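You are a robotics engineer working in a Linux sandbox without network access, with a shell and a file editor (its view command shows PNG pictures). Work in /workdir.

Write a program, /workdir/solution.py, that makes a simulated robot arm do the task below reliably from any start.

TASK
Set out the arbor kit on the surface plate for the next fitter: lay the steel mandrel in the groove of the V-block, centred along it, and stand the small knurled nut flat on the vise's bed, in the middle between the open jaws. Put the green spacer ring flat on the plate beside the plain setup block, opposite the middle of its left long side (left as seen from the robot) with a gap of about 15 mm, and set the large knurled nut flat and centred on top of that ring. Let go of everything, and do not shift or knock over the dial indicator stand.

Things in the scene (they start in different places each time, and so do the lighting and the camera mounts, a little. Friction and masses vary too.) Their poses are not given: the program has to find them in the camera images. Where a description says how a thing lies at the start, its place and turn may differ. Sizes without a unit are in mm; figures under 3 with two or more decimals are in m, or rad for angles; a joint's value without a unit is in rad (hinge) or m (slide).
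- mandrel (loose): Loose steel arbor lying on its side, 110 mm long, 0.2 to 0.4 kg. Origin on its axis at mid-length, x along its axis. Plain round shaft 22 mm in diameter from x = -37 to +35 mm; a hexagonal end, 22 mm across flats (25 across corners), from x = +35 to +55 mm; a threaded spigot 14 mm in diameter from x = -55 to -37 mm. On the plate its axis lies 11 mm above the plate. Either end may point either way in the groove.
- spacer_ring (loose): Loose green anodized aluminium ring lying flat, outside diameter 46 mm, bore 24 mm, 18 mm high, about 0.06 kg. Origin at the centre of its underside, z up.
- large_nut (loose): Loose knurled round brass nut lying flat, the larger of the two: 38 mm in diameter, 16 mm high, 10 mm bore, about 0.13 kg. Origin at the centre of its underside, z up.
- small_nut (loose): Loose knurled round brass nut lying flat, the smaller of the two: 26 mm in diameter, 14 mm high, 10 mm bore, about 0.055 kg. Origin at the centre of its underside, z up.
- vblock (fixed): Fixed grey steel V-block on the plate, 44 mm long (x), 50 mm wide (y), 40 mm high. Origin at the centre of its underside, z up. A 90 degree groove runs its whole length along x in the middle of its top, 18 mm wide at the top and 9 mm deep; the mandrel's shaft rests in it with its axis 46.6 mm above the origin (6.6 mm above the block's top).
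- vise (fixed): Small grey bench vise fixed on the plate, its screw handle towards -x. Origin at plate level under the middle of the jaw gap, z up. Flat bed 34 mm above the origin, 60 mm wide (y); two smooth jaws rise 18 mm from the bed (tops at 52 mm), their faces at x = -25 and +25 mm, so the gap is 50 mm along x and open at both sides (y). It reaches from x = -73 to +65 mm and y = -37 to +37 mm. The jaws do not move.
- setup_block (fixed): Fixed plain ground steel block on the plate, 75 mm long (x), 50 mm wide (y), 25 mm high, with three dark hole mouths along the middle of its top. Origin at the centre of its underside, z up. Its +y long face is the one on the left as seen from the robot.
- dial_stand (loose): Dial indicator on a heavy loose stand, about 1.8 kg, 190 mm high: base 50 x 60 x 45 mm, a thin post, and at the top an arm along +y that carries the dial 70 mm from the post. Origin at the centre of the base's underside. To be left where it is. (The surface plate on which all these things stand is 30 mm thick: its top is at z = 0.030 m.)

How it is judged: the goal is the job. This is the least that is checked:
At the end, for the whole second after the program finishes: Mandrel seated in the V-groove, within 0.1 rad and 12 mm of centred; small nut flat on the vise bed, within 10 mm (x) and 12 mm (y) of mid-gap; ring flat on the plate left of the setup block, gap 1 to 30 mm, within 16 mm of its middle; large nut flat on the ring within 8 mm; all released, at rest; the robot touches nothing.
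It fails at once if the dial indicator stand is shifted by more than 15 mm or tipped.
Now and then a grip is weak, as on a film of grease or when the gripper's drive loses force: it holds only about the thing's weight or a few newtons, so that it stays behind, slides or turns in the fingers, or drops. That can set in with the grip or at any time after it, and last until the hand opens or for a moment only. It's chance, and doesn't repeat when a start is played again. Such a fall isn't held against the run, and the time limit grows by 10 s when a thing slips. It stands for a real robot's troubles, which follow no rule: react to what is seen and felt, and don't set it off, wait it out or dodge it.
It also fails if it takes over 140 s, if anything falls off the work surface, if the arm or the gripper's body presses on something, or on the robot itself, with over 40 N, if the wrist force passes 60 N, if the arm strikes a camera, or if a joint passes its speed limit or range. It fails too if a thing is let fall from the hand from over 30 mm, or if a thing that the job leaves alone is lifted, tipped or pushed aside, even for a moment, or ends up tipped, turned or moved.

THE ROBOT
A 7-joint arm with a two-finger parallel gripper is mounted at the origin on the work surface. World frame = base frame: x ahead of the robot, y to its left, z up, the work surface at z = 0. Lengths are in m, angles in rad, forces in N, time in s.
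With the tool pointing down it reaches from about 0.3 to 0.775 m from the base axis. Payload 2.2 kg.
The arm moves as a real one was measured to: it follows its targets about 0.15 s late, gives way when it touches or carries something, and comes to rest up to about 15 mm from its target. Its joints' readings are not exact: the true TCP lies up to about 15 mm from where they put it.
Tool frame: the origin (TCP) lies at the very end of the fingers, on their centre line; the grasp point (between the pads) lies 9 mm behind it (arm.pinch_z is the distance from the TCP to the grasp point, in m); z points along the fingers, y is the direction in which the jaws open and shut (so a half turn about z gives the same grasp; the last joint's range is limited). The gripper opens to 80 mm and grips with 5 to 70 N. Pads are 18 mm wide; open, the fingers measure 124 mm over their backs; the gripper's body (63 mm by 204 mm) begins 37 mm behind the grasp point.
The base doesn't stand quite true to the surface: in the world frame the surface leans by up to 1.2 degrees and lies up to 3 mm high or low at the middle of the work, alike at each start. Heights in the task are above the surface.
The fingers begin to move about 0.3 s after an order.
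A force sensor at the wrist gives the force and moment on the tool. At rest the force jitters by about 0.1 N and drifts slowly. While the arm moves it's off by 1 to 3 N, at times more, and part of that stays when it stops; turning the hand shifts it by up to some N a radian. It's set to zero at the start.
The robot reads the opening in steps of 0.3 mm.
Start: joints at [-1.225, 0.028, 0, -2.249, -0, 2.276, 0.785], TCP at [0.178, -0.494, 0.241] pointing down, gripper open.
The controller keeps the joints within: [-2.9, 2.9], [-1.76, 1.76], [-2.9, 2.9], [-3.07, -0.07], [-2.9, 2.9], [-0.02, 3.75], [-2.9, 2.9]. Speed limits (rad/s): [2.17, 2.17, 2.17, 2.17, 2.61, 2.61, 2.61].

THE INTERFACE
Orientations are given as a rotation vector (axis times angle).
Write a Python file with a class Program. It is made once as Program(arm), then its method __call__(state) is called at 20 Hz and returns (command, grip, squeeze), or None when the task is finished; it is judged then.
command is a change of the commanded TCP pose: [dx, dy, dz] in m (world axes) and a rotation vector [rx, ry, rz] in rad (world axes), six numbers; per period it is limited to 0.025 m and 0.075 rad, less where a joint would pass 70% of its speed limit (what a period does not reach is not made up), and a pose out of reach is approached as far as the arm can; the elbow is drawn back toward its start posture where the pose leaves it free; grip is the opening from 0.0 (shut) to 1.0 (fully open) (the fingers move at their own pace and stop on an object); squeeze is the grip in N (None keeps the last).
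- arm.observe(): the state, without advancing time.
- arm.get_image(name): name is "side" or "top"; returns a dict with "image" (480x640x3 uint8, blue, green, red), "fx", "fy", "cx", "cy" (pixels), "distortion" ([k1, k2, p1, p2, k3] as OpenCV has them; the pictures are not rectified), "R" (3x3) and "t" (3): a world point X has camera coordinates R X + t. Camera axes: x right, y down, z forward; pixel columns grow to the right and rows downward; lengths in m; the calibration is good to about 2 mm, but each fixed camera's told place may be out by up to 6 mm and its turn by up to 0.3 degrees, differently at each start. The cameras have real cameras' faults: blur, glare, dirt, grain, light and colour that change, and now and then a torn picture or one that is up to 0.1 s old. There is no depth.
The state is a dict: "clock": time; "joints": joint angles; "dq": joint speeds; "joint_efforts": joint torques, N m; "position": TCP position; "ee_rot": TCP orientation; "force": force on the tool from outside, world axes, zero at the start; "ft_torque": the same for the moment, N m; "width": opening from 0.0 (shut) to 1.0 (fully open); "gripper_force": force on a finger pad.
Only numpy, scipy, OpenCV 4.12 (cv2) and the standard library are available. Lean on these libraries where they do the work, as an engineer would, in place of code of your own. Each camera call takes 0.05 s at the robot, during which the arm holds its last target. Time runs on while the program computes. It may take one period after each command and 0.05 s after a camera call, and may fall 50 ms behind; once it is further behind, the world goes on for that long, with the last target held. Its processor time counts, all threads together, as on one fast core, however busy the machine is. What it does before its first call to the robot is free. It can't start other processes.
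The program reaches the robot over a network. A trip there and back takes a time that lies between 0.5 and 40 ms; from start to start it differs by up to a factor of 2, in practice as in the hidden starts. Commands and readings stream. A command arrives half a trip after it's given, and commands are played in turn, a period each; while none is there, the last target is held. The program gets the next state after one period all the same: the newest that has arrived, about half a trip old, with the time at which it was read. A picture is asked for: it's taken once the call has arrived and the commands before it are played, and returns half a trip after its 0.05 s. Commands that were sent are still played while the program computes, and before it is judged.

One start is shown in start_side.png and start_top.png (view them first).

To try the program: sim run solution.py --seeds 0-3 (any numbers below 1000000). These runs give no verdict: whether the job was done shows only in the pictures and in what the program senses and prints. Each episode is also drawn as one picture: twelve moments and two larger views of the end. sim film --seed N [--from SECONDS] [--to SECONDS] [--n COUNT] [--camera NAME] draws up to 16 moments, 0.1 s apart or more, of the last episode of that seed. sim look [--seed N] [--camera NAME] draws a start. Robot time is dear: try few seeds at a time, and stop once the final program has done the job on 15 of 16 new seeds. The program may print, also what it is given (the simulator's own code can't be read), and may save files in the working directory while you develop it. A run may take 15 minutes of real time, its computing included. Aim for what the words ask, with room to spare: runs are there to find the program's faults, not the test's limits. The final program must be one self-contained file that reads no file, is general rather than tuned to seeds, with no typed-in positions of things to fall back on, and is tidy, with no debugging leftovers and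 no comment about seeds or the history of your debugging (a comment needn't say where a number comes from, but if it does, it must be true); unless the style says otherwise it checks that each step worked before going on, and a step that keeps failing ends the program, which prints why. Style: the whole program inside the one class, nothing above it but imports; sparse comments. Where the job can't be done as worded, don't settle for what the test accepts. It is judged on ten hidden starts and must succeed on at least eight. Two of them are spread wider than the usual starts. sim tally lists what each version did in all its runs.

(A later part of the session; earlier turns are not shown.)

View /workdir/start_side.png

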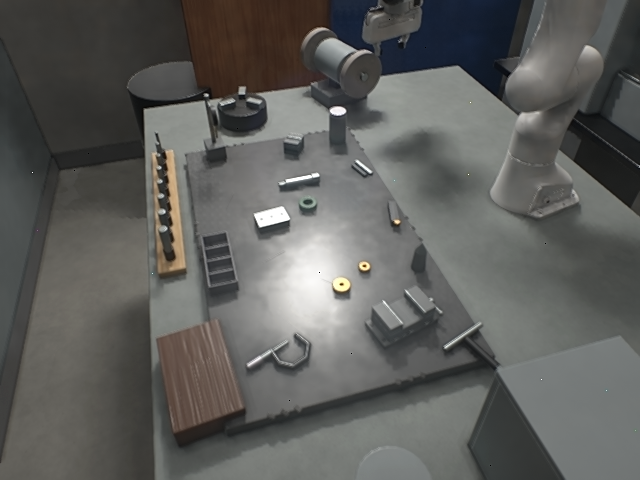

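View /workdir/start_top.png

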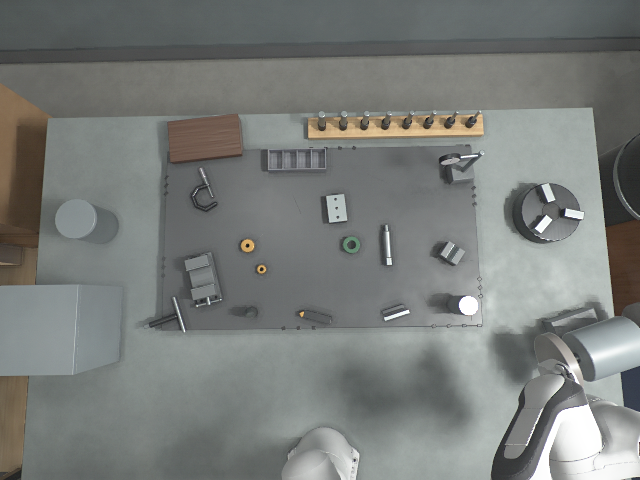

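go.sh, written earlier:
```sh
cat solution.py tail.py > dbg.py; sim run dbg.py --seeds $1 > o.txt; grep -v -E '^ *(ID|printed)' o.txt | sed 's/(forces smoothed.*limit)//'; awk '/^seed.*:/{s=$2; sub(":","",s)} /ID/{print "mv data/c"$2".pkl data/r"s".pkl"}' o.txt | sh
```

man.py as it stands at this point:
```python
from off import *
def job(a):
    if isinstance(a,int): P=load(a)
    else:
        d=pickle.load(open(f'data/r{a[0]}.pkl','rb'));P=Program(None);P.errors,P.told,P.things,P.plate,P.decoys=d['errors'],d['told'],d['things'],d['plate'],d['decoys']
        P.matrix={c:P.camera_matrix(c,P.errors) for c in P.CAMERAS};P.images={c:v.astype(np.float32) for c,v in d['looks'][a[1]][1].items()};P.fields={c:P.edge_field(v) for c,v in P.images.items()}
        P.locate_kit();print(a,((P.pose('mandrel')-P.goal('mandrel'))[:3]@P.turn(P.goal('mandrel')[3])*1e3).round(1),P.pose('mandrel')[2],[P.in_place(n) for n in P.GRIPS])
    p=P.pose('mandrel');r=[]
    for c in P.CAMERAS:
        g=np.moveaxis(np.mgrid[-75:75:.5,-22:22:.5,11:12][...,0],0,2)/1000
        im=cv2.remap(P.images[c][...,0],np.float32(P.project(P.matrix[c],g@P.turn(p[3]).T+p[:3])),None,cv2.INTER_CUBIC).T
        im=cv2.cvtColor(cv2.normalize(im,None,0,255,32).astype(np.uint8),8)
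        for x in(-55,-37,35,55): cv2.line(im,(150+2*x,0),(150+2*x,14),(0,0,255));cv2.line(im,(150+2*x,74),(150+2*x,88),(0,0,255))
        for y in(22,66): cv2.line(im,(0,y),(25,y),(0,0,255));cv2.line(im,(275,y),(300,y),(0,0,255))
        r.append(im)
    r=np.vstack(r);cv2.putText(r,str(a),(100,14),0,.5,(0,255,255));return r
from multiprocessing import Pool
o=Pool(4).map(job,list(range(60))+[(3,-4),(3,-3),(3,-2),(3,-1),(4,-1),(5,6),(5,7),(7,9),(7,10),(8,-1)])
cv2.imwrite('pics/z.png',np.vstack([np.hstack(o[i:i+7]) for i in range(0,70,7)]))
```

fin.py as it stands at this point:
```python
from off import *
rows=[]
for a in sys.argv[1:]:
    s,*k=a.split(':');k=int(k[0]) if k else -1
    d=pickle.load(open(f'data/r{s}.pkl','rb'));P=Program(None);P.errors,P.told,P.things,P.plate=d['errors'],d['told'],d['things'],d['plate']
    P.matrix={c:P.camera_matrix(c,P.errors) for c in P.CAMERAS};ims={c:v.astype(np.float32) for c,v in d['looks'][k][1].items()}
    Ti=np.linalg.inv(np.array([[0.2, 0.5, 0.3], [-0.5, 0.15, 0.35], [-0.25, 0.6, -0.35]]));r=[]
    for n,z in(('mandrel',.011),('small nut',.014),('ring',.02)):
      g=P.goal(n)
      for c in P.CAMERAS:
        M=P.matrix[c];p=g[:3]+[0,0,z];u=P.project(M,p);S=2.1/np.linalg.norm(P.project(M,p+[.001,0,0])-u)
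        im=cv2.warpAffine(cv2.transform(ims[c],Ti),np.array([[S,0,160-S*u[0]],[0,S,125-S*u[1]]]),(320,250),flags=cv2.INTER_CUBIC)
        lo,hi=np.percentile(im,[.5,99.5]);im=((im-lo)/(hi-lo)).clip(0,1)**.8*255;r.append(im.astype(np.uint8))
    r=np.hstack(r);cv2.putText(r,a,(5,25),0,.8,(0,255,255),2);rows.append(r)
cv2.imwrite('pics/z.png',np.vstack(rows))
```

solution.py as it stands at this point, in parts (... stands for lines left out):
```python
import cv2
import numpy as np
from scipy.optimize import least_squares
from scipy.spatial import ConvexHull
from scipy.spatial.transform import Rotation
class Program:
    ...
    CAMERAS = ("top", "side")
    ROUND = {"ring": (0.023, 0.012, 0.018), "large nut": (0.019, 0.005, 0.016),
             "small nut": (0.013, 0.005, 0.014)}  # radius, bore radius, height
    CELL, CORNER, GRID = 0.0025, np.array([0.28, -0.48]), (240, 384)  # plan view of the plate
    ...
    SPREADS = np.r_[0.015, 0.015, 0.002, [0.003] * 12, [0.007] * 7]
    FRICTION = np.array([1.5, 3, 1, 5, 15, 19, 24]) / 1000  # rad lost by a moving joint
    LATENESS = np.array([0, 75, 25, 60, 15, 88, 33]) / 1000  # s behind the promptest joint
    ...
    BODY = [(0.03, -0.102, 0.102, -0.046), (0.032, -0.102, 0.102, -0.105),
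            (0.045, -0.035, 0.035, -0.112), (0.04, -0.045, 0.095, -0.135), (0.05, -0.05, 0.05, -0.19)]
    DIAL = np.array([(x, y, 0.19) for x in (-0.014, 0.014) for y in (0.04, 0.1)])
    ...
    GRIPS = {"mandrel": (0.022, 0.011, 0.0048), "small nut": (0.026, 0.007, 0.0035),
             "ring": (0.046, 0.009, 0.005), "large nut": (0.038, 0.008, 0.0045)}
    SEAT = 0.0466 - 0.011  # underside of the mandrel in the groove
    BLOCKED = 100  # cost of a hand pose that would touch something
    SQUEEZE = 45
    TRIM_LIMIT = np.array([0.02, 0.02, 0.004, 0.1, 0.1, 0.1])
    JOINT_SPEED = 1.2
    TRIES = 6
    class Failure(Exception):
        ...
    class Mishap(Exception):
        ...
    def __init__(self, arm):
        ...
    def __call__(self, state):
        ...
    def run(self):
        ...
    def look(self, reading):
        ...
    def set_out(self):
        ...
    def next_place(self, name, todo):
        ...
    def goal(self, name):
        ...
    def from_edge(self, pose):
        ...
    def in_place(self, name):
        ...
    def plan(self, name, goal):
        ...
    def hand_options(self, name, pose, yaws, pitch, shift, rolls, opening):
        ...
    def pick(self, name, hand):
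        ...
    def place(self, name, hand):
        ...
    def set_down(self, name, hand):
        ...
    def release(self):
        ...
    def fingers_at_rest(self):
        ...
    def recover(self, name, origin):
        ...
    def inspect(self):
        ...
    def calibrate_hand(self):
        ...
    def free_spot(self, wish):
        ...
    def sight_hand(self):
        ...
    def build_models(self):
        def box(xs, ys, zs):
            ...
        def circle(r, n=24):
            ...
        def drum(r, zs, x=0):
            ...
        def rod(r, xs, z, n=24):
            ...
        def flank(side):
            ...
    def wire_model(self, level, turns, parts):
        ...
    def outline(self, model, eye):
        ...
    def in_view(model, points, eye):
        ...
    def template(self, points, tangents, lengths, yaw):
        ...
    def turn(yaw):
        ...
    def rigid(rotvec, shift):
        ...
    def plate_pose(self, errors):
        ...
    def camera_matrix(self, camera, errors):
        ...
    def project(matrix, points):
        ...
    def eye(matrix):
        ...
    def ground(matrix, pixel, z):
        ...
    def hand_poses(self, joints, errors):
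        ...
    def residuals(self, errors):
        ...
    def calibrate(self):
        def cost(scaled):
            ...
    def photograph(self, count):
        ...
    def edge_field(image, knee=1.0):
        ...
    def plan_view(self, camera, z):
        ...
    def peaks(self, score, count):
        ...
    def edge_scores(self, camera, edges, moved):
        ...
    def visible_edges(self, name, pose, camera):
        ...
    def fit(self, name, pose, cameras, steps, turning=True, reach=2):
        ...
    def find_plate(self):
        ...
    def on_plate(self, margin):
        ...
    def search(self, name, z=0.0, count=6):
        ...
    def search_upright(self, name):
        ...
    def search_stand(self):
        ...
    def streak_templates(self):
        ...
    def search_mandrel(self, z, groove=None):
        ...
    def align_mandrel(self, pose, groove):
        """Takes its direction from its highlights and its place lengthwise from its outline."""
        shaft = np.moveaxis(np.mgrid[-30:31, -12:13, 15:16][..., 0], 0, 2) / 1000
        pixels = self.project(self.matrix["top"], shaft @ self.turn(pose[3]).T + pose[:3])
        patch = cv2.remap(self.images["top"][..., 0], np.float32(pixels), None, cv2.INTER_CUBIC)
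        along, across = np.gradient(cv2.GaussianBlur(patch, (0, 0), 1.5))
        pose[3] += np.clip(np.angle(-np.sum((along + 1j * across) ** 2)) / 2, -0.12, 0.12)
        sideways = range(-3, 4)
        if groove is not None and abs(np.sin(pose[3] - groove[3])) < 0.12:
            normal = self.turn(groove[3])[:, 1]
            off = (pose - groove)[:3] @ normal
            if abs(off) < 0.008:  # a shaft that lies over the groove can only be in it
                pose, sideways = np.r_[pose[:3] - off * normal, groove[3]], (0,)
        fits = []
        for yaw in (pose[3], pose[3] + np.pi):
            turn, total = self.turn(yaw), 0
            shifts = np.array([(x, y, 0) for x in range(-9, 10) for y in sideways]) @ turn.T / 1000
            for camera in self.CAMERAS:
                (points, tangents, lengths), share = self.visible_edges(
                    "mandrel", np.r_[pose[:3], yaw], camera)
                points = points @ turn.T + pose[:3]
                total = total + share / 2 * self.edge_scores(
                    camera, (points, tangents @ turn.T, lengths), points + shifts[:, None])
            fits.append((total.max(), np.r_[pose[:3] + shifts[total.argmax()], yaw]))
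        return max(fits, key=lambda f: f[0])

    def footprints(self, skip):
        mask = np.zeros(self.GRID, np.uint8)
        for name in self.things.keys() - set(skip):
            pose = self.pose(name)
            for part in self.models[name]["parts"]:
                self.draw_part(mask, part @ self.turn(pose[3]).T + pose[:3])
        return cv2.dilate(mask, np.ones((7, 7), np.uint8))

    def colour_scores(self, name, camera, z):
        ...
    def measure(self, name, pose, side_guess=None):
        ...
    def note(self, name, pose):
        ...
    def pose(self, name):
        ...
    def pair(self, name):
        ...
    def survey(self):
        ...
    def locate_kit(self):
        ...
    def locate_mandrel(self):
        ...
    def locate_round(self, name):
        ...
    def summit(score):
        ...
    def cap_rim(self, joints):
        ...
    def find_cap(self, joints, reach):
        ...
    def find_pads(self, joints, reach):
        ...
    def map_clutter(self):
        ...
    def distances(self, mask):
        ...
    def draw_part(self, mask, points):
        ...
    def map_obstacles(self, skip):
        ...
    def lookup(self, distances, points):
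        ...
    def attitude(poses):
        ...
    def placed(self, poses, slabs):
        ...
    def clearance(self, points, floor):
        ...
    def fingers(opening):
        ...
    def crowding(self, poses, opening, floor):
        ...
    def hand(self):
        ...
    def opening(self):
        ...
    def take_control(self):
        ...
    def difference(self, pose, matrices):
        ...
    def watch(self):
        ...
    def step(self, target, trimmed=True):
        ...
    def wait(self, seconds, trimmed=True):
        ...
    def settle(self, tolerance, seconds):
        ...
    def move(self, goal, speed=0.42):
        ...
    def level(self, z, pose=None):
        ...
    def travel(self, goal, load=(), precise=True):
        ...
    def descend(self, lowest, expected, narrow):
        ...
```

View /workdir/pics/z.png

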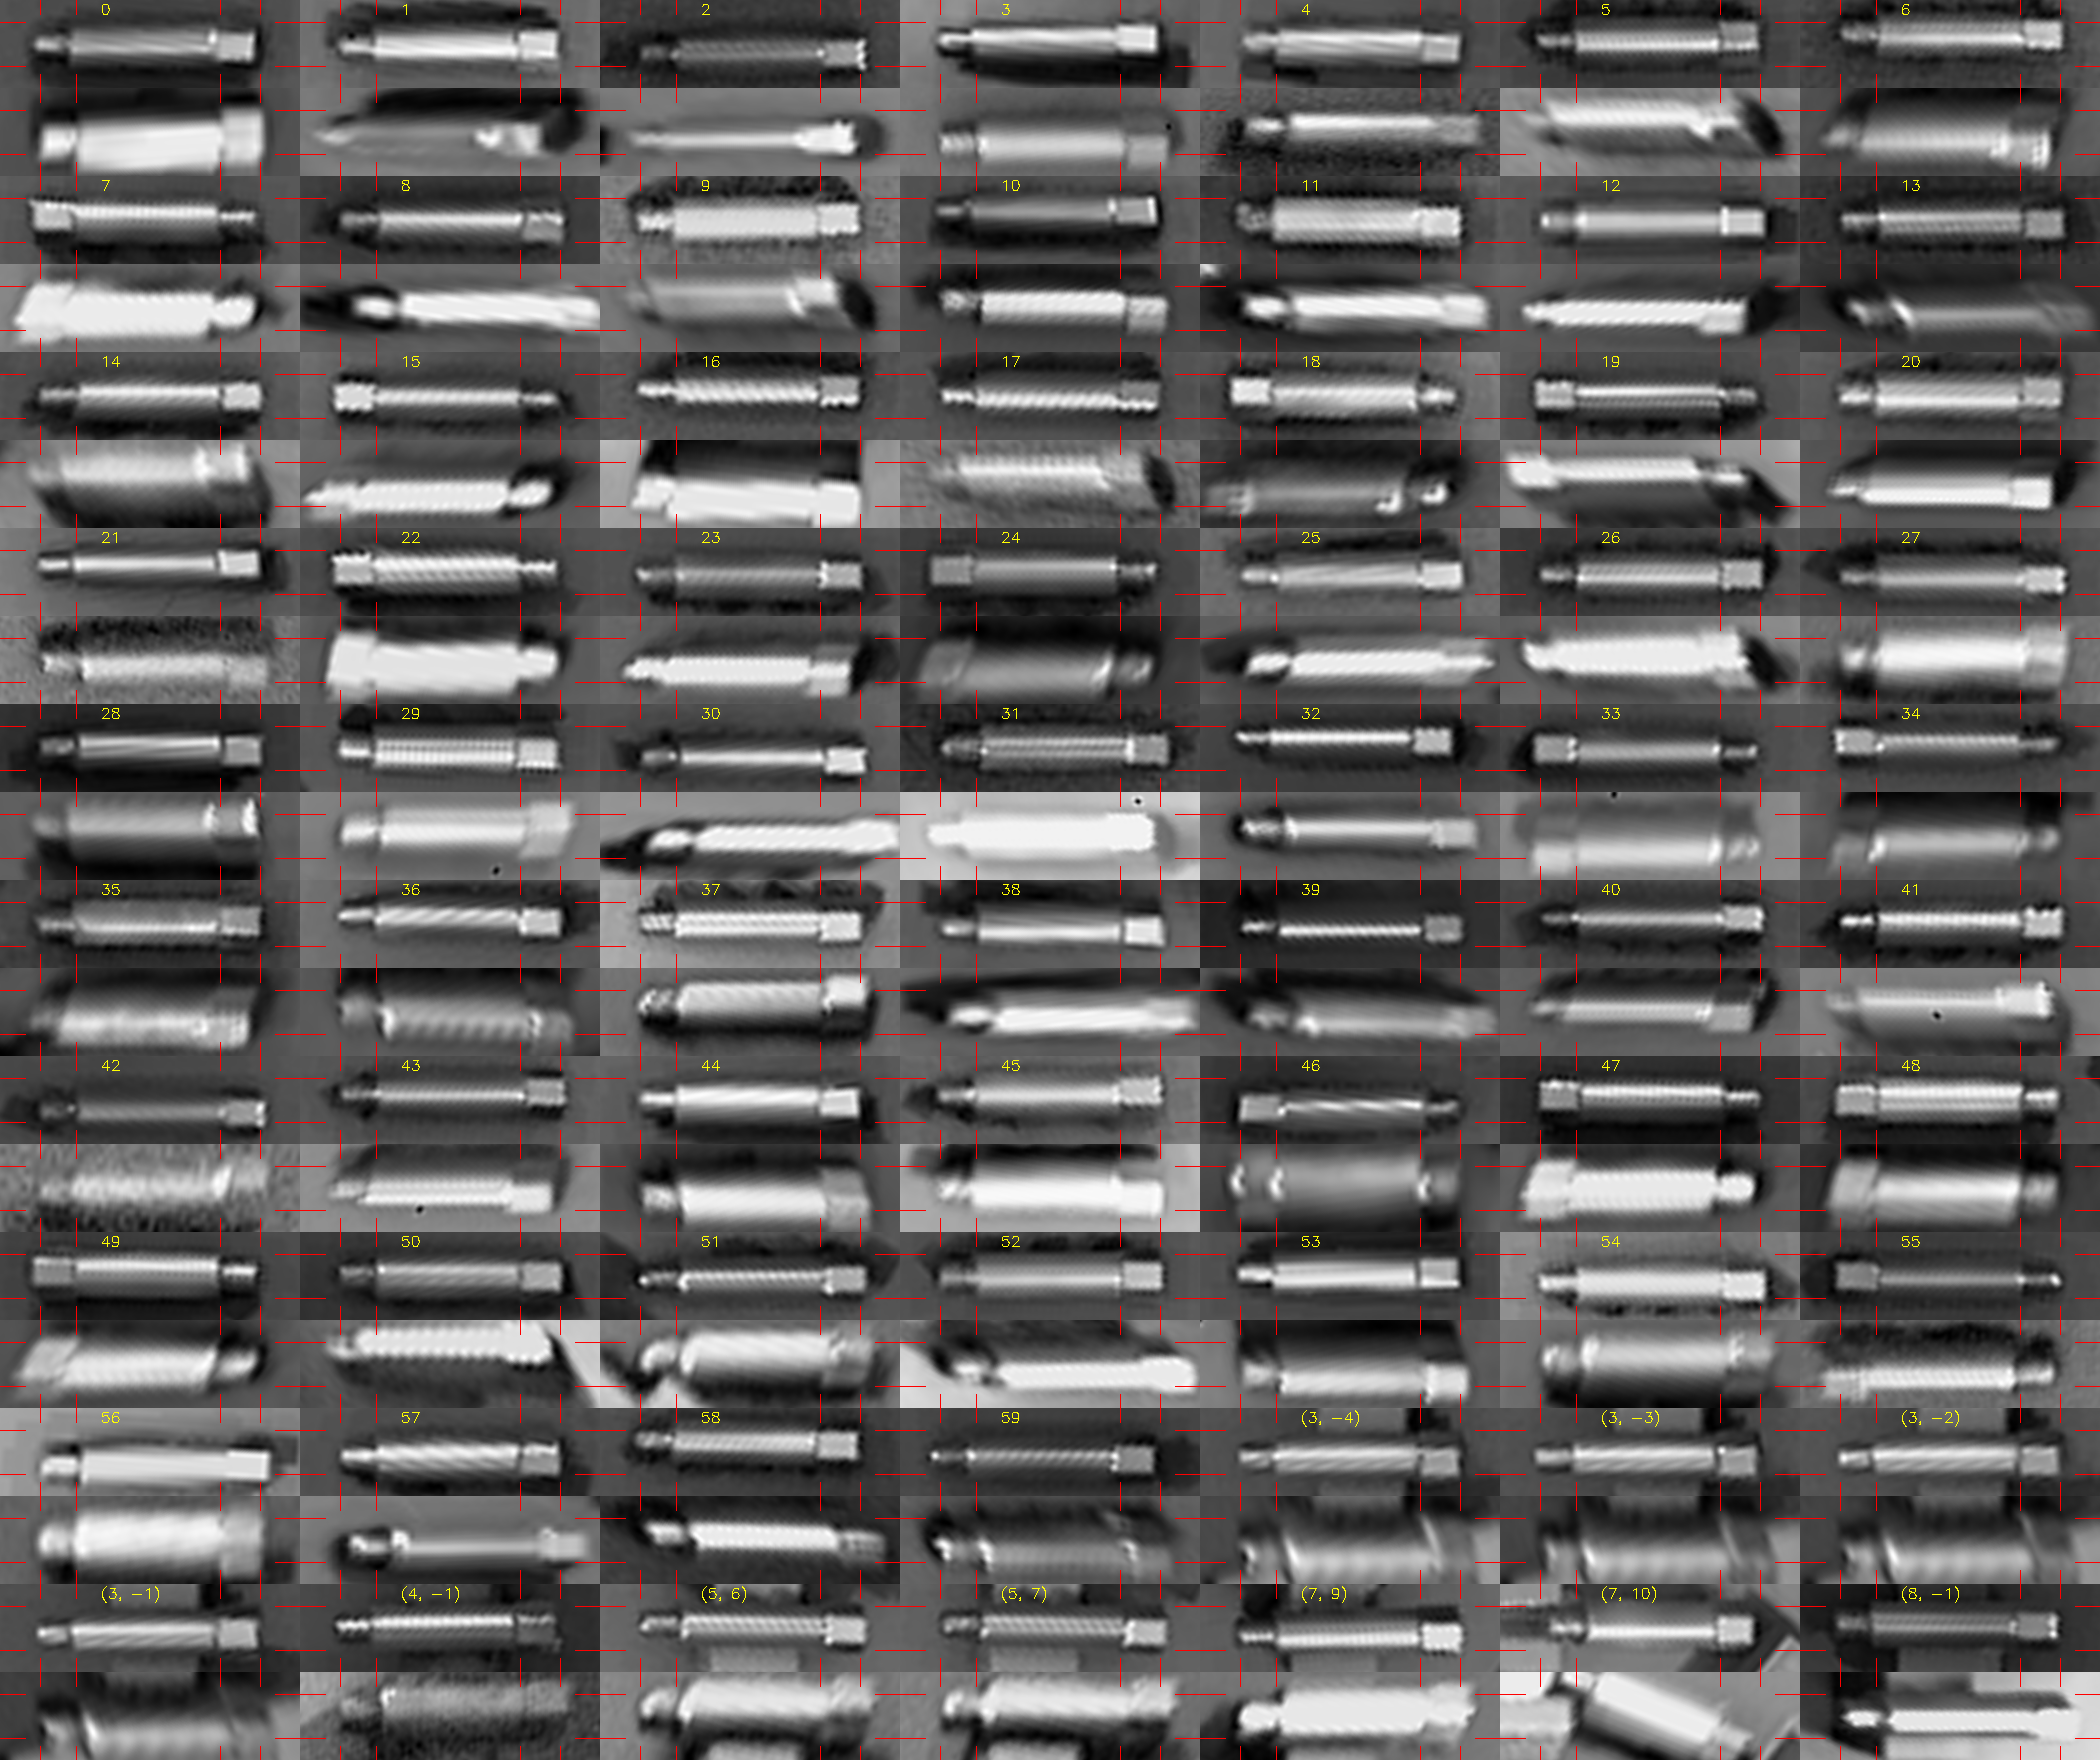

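```bash
cd /workdir; python3 - <<'E'
exec(open('ed.py').read())
between("        shaft = np.moveaxis(np.mgrid[-30:31","        pose[3] += np.clip",'''        along, across = np.gradient(cv2.GaussianBlur(self.patch(pose, -30, 30, 12), (0, 0), 1.5))
''')
between("        fits = []\n        for yaw in (pose[3], pose[3] + np.pi)","    def footprints(",'''        if self.patch(pose, 41, 51, 7).mean() < self.patch(pose, -51, -41, 7).mean():
            pose[3] += np.pi  # the flat of the hexagon is the brighter end
        turn, total = self.turn(pose[3]), 0
        shifts = np.array([(x, y, 0) for x in range(-9, 10) for y in sideways]) @ turn.T / 1000
        for camera in self.CAMERAS:
            (points, tangents, lengths), share = self.visible_edges("mandrel", pose, camera)
            points = points @ turn.T + pose[:3]
            total = total + share / 2 * self.edge_scores(
                camera, (points, tangents @ turn.T, lengths), points + shifts[:, None])
        return total.max(), pose + np.r_[shifts[total.argmax()], 0]

    def patch(self, pose, start, stop, half):
        """Brightness along the mandrel's back, seen from above, on a millimetre grid."""
        grid = np.moveaxis(np.mgrid[start:stop + 1, -half:half + 1, 17:18][..., 0], 0, 2) / 1000
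        pixels = self.project(self.matrix["top"], grid @ self.turn(pose[3]).T + pose[:3])
        return cv2.remap(self.images["top"][..., 0], np.float32(pixels), None, cv2.INTER_CUBIC)

''')
save()
E
sed -i 's/for n in P.GRIPS\])/for n in P.GRIPS],flush=True)/; s/    for c in P.CAMERAS:$/    for c in ("top",):/' man.py
export OMP_NUM_THREADS=1 OPENBLAS_NUM_THREADS=1; python3 man.py; cp pics/z.png pics/z2.png; sh go.sh 6,19,21,2; python3 fin.py 6 19 21 2
```

View /workdir/pics/z2.png

View /workdir/pics/z.png

```text
(3, -4) [4.3 0.  0. ] 0.03560000000000001 [np.True_, np.True_, np.True_, np.True_]
(3, -3) [ 2.3 -0.   0. ] 0.03560000000000001 [np.True_, np.True_, np.True_, np.True_]
(5, 6) [ 4.5 -0.   0. ] 0.03560000000000001 [np.True_, np.False_, np.True_, np.True_]
(3, -2) [4.3 0.  0. ] 0.03560000000000001 [np.True_, np.True_, np.True_, np.True_]
(5, 7) [-5.6 -0.   0. ] 0.03560000000000001 [np.True_, np.False_, np.True_, np.True_]
(3, -1) [0.8 0.  0. ] 0.03560000000000001 [np.True_, np.True_, np.True_, np.True_]
(4, -1) [-0.5 -0.   0. ] 0.03560000000000001 [np.True_, np.True_, np.True_, np.True_]
(7, 9) [-5.5 -0.   0. ] 0.03560000000000001 [np.True_, np.True_, np.True_, np.True_]
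(7, 10) [-67.4  -6.  -19.6] 0.016 [np.False_, np.True_, np.True_, np.True_]
(8, -1) [-5.7 -0.   0. ] 0.03560000000000001 [np.True_, np.True_, np.True_, np.True_]
seed 6: ran (80.55 s, 4.99 s of it while the program computed)
  peaks : {'wrist_N': 14.51, 'joint_speed': 0.56}
    16.5 cal n 9 res 1.2 [-21.54  -6.15   2.6    0.09   8.7    7.25  -3.05   8.05   5.65]
    21.9 picked small nut [ 0.68 -0.18  0.    1.    0.    0.  ] lag [ 0.95 -0.35  0.57] w 22.6 F 45
    26.9   release [-0.13  0.    0.  ] err [1.84 0.93 0.69] f [-1.39 -0.46  7.46] F 45
    29.9   seen  small nut [0.9 0.3 0. ] jaw [-0.13 -0.99] 0.8
    35.5 picked mandrel [ 0.45 -0.01  0.01 -0.91  0.    0.  ] lag [-0.16 -0.37  0.5 ] w 21.0 F 45
    39.1   release [-0.3  0.   0. ] err [ 0.71  1.16 -1.27] f [-1.8   2.18  3.56] F 45
    42.5   seen  mandrel [ 0.9 -0.   0. ] 0.00 small nut [0.9 0.5 0. ]
    48.4 picked ring [ 0.63  0.18  0.01 -0.6   0.3   0.  ] lag [ 0.29  0.04 -0.03] w 44.8 F 45
    48.8 s, ring: the grip is weak
    50.8   release [-1.9   0.3   0.11] err [235.28 455.22  -0.29] f [-0.54 -0.41  4.79] F 45
    55.5 picked ring [ 0.63  0.18  0.01 -0.6   0.3   0.  ] lag [-0.91 -0.21  0.59] w 44.2 F 45
    60.8   release [-1.9   0.3   0.11] err [-0.21  0.46  0.72] f [-0.84  0.12  3.9 ] F 45
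    64.4   seen  mandrel [ 0.6 -0.   0. ] 0.00 small nut [0.9 0.5 0. ] ring [2.  3.6 0. ] jaw [-0.94  0.32] 0.0
    70.2 picked large nut [ 0.52 -0.14  0.    0.5   0.    0.  ] lag [ 0.93 -0.31  0.05] w 35.6 F 45
    75.2   release [1.1 0.  0. ] err [ 2.13 -1.39  0.59] f [-1.8   0.74  5.56] F 45
    78.0   seen  mandrel [ 0.6 -0.   0. ] 0.00 small nut [0.9 0.5 0. ] ring [2.  3.6 0. ] large nut [ 2.5 -1.   0. ] jaw [ 0.89 -0.46] 0.1
    The kit is set out.
seed 19: ran (75.16 s, 4.25 s of it while the program computed)
  peaks : {'wrist_N': 9.97, 'joint_speed': 0.68}
    17.9 cal n 9 res 1.7 [-20.3    0.01   0.67   1.13  11.08   6.06  -3.88  11.98   2.83]
    23.8 picked small nut [ 0.66 -0.2   0.    1.3   0.    0.  ] lag [ 2.4  -0.69  0.85] w 22.6 F 45
    28.2   release [0.05 0.   0.  ] err [ 0.79 -0.02 -1.04] f [-0.87  0.19  3.88] F 45
    31.9   seen  small nut [ 0.8 -0.1  0. ] jaw [ 0.05 -1.  ] 0.0
    37.8 picked ring [0.57 0.1  0.   1.3  0.   0.  ] lag [ 0.46  0.13 -0.38] w 45.2 F 45
    41.4   release [1.6 0.  0. ] err [ 0.89 -0.32  0.55] f [-0.63 -0.57  3.31] F 45
    44.9   seen  small nut [ 0.8 -0.1  0. ] ring [-0.2 -0.   0. ] jaw [1.   0.03] -1.0
    50.6 picked large nut [0.6  0.22 0.   0.7  0.   0.  ] lag [0.09 0.17 0.09] w 35.9 F 45
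    54.1   release [1.6 0.  0. ] err [ 0.16 -0.03 -0.22] f [-1.12 -0.93  6.33] F 45
    57.4   seen  small nut [ 0.8 -0.1  0. ] ring [-0.2 -0.   0. ] large nut [1.9 0.1 0. ] jaw [1.   0.03] 1.7
    63.3 picked mandrel [ 0.44 -0.09  0.01  0.7  -0.3   0.  ] lag [-0.8   0.25  1.77] w 21.0 F 45
    69.4   release [-1.06 -0.3   0.33] err [-0.63  0.66 -2.85] f [-3.04  2.39  1.39] F 48
    72.7   seen  mandrel [-0.1  0.   0. ] 0.00 small nut [ 0.8 -0.1  0. ] ring [-0.2 -0.   0. ] large nut [1.9 0.1 0. ]
    The kit is set out.
seed 21: ran (86.45 s, 5.14 s of it while the program computed)
  peaks : {'wrist_N': 10.21, 'joint_speed': 0.71}
    19.5 cal n 9 res 4.4 [-20.69   1.69   1.47   1.03  11.78   4.3   -1.51  11.46   6.86]
    24.3 picked large nut [ 0.61 -0.09  0.    1.2   0.    0.  ] lag [ 1.23 -0.57  0.5 ] w 35.3 F 45
    27.3   release [1.2 0.  0. ] err [ 0.46 -0.07 -0.23] f [-1.28  0.    4.07] F 45
    31.4   seen 
    37.3 picked mandrel [0.57 0.19 0.01 0.15 0.   0.  ] lag [ 0.12 -0.13 -0.23] w 21.0 F 45
    40.9   release [-1.  0.  0.] err [-0.58  0.82  0.13] f [-3.91  0.03  6.96] F 45
    44.3   seen  mandrel [2. 0. 0.] 0.00
    51.2 picked small nut [ 0.51 -0.04  0.    0.8   0.    0.  ] lag [-0.03  0.01 -0.05] w 23.2 F 45
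    55.6   release [-0.32  0.    0.  ] err [1.52 0.95 0.47] f [-0.45 -0.21  3.7 ] F 45
    59.1   seen  mandrel [ 3. -0.  0.] 0.00 small nut [-0.9  1.3  0. ] jaw [-0.32 -0.95] 0.1
    64.8 picked ring [ 0.5   0.06  0.01 -0.4  -0.45  0.  ] lag [ 0.37 -1.08  0.3 ] w 44.5 F 45
    69.0   release [-1.2  -0.45  0.  ] err [-0.04 -0.58  0.16] f [-0.2   0.18  2.62] F 45
    72.6   seen  mandrel [-3.6  0.   0. ] 0.00 small nut [-0.9  1.3  0. ] ring [-0.3 -2.6  0. ] jaw [-0.93 -0.37] 0.7
    78.1 picked large nut [ 0.72 -0.1   0.   -1.2   0.    0.  ] lag [ 0.37  0.01 -0.3 ] w 35.3 F 45
    81.0   release [-1.2  0.   0. ] err [ 0.44 -0.14 -0.2 ] f [-0.21 -0.29  3.25] F 45
    84.1   seen  mandrel [-3.6  0.   0. ] 0.00 small nut [-0.9  1.3  0. ] ring [-0.3 -2.6  0. ] large nut [ 1.6 -0.4  0. ] jaw [-0.93 -0.36] -0.9
    The kit is set out.
seed 2: ran (80.18 s, 3.62 s of it while the program computed)
  peaks : {'wrist_N': 17.14, 'joint_speed': 0.55}
    17.4 cal n 9 res 3.1 [-21.16   1.06   1.28  -0.03  12.7    6.25  -0.01  13.66   5.89]
    23.7 picked ring [ 0.55 -0.18  0.    1.2   0.    0.  ] lag [ 0.79 -0.28 -0.67] w 45.2 F 45
    24.1 s, ring: the grip is weak
    26.9   seen 
    32.6 picked ring [ 0.56 -0.19  0.    1.2   0.    0.  ] lag [ 0.23  0.03 -0.36] w 44.2 F 45
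    36.2   release [1.2 0.  0. ] err [ 0.64 -0.12  0.3 ] f [-1.6   0.41  5.33] F 45
    39.7   seen  ring [-0.6 -0.4  0. ] jaw [ 0.93 -0.36] -0.1
    45.3 picked large nut [0.54 0.19 0.   0.7  0.   0.  ] lag [ 0.03  0.08 -0.21] w 35.6 F 45
    48.5   release [1. 0. 0.] err [ 0.69 -0.25 -0.02] f [-1.51  0.36  4.96] F 45
    52.0   seen  ring [-0.6 -0.4  0. ] large nut [0.7 0.2 0. ] jaw [ 0.84 -0.54] -0.3
    57.1 picked mandrel [0.41 0.11 0.01 1.15 0.   0.  ] lag [-0.31 -0.24 -0.03] w 21.0 F 45
    60.8   release [2.16 0.   0.  ] err [1.31 0.84 0.84] f [-0.28  0.35  5.77] F 45
    64.8   seen  mandrel [ 3.2 -0.   0. ] 0.00 ring [-0.6 -0.4  0. ] large nut [0.6 0.2 0. ]
    71.2 picked small nut [ 0.57 -0.3   0.   -0.2   0.    0.  ] lag [-0.14  0.09  0.11] w 22.6 F 45
    74.8   release [-0.38  0.    0.33] err [ 0.36 -0.17 -1.62] f [-4.36  3.49  6.27] F 50
    77.7   seen  mandrel [ 3.2 -0.   0. ] 0.00 small nut [-0.   3.7  0. ] ring [-0.6 -0.4  0. ] large nut [0.7 0.2 0. ] jaw [-0.35 -0.88] -2.4
    The kit is set out.
seed 2 drawn, picture: /workdir/pics/film_75_2.png
seed 6 drawn, picture: /workdir/pics/film_75_6.png
seed 19 drawn, picture: /workdir/pics/film_75_19.png
seed 21 drawn, picture: /workdir/pics/film_75_21.png
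4 run
```

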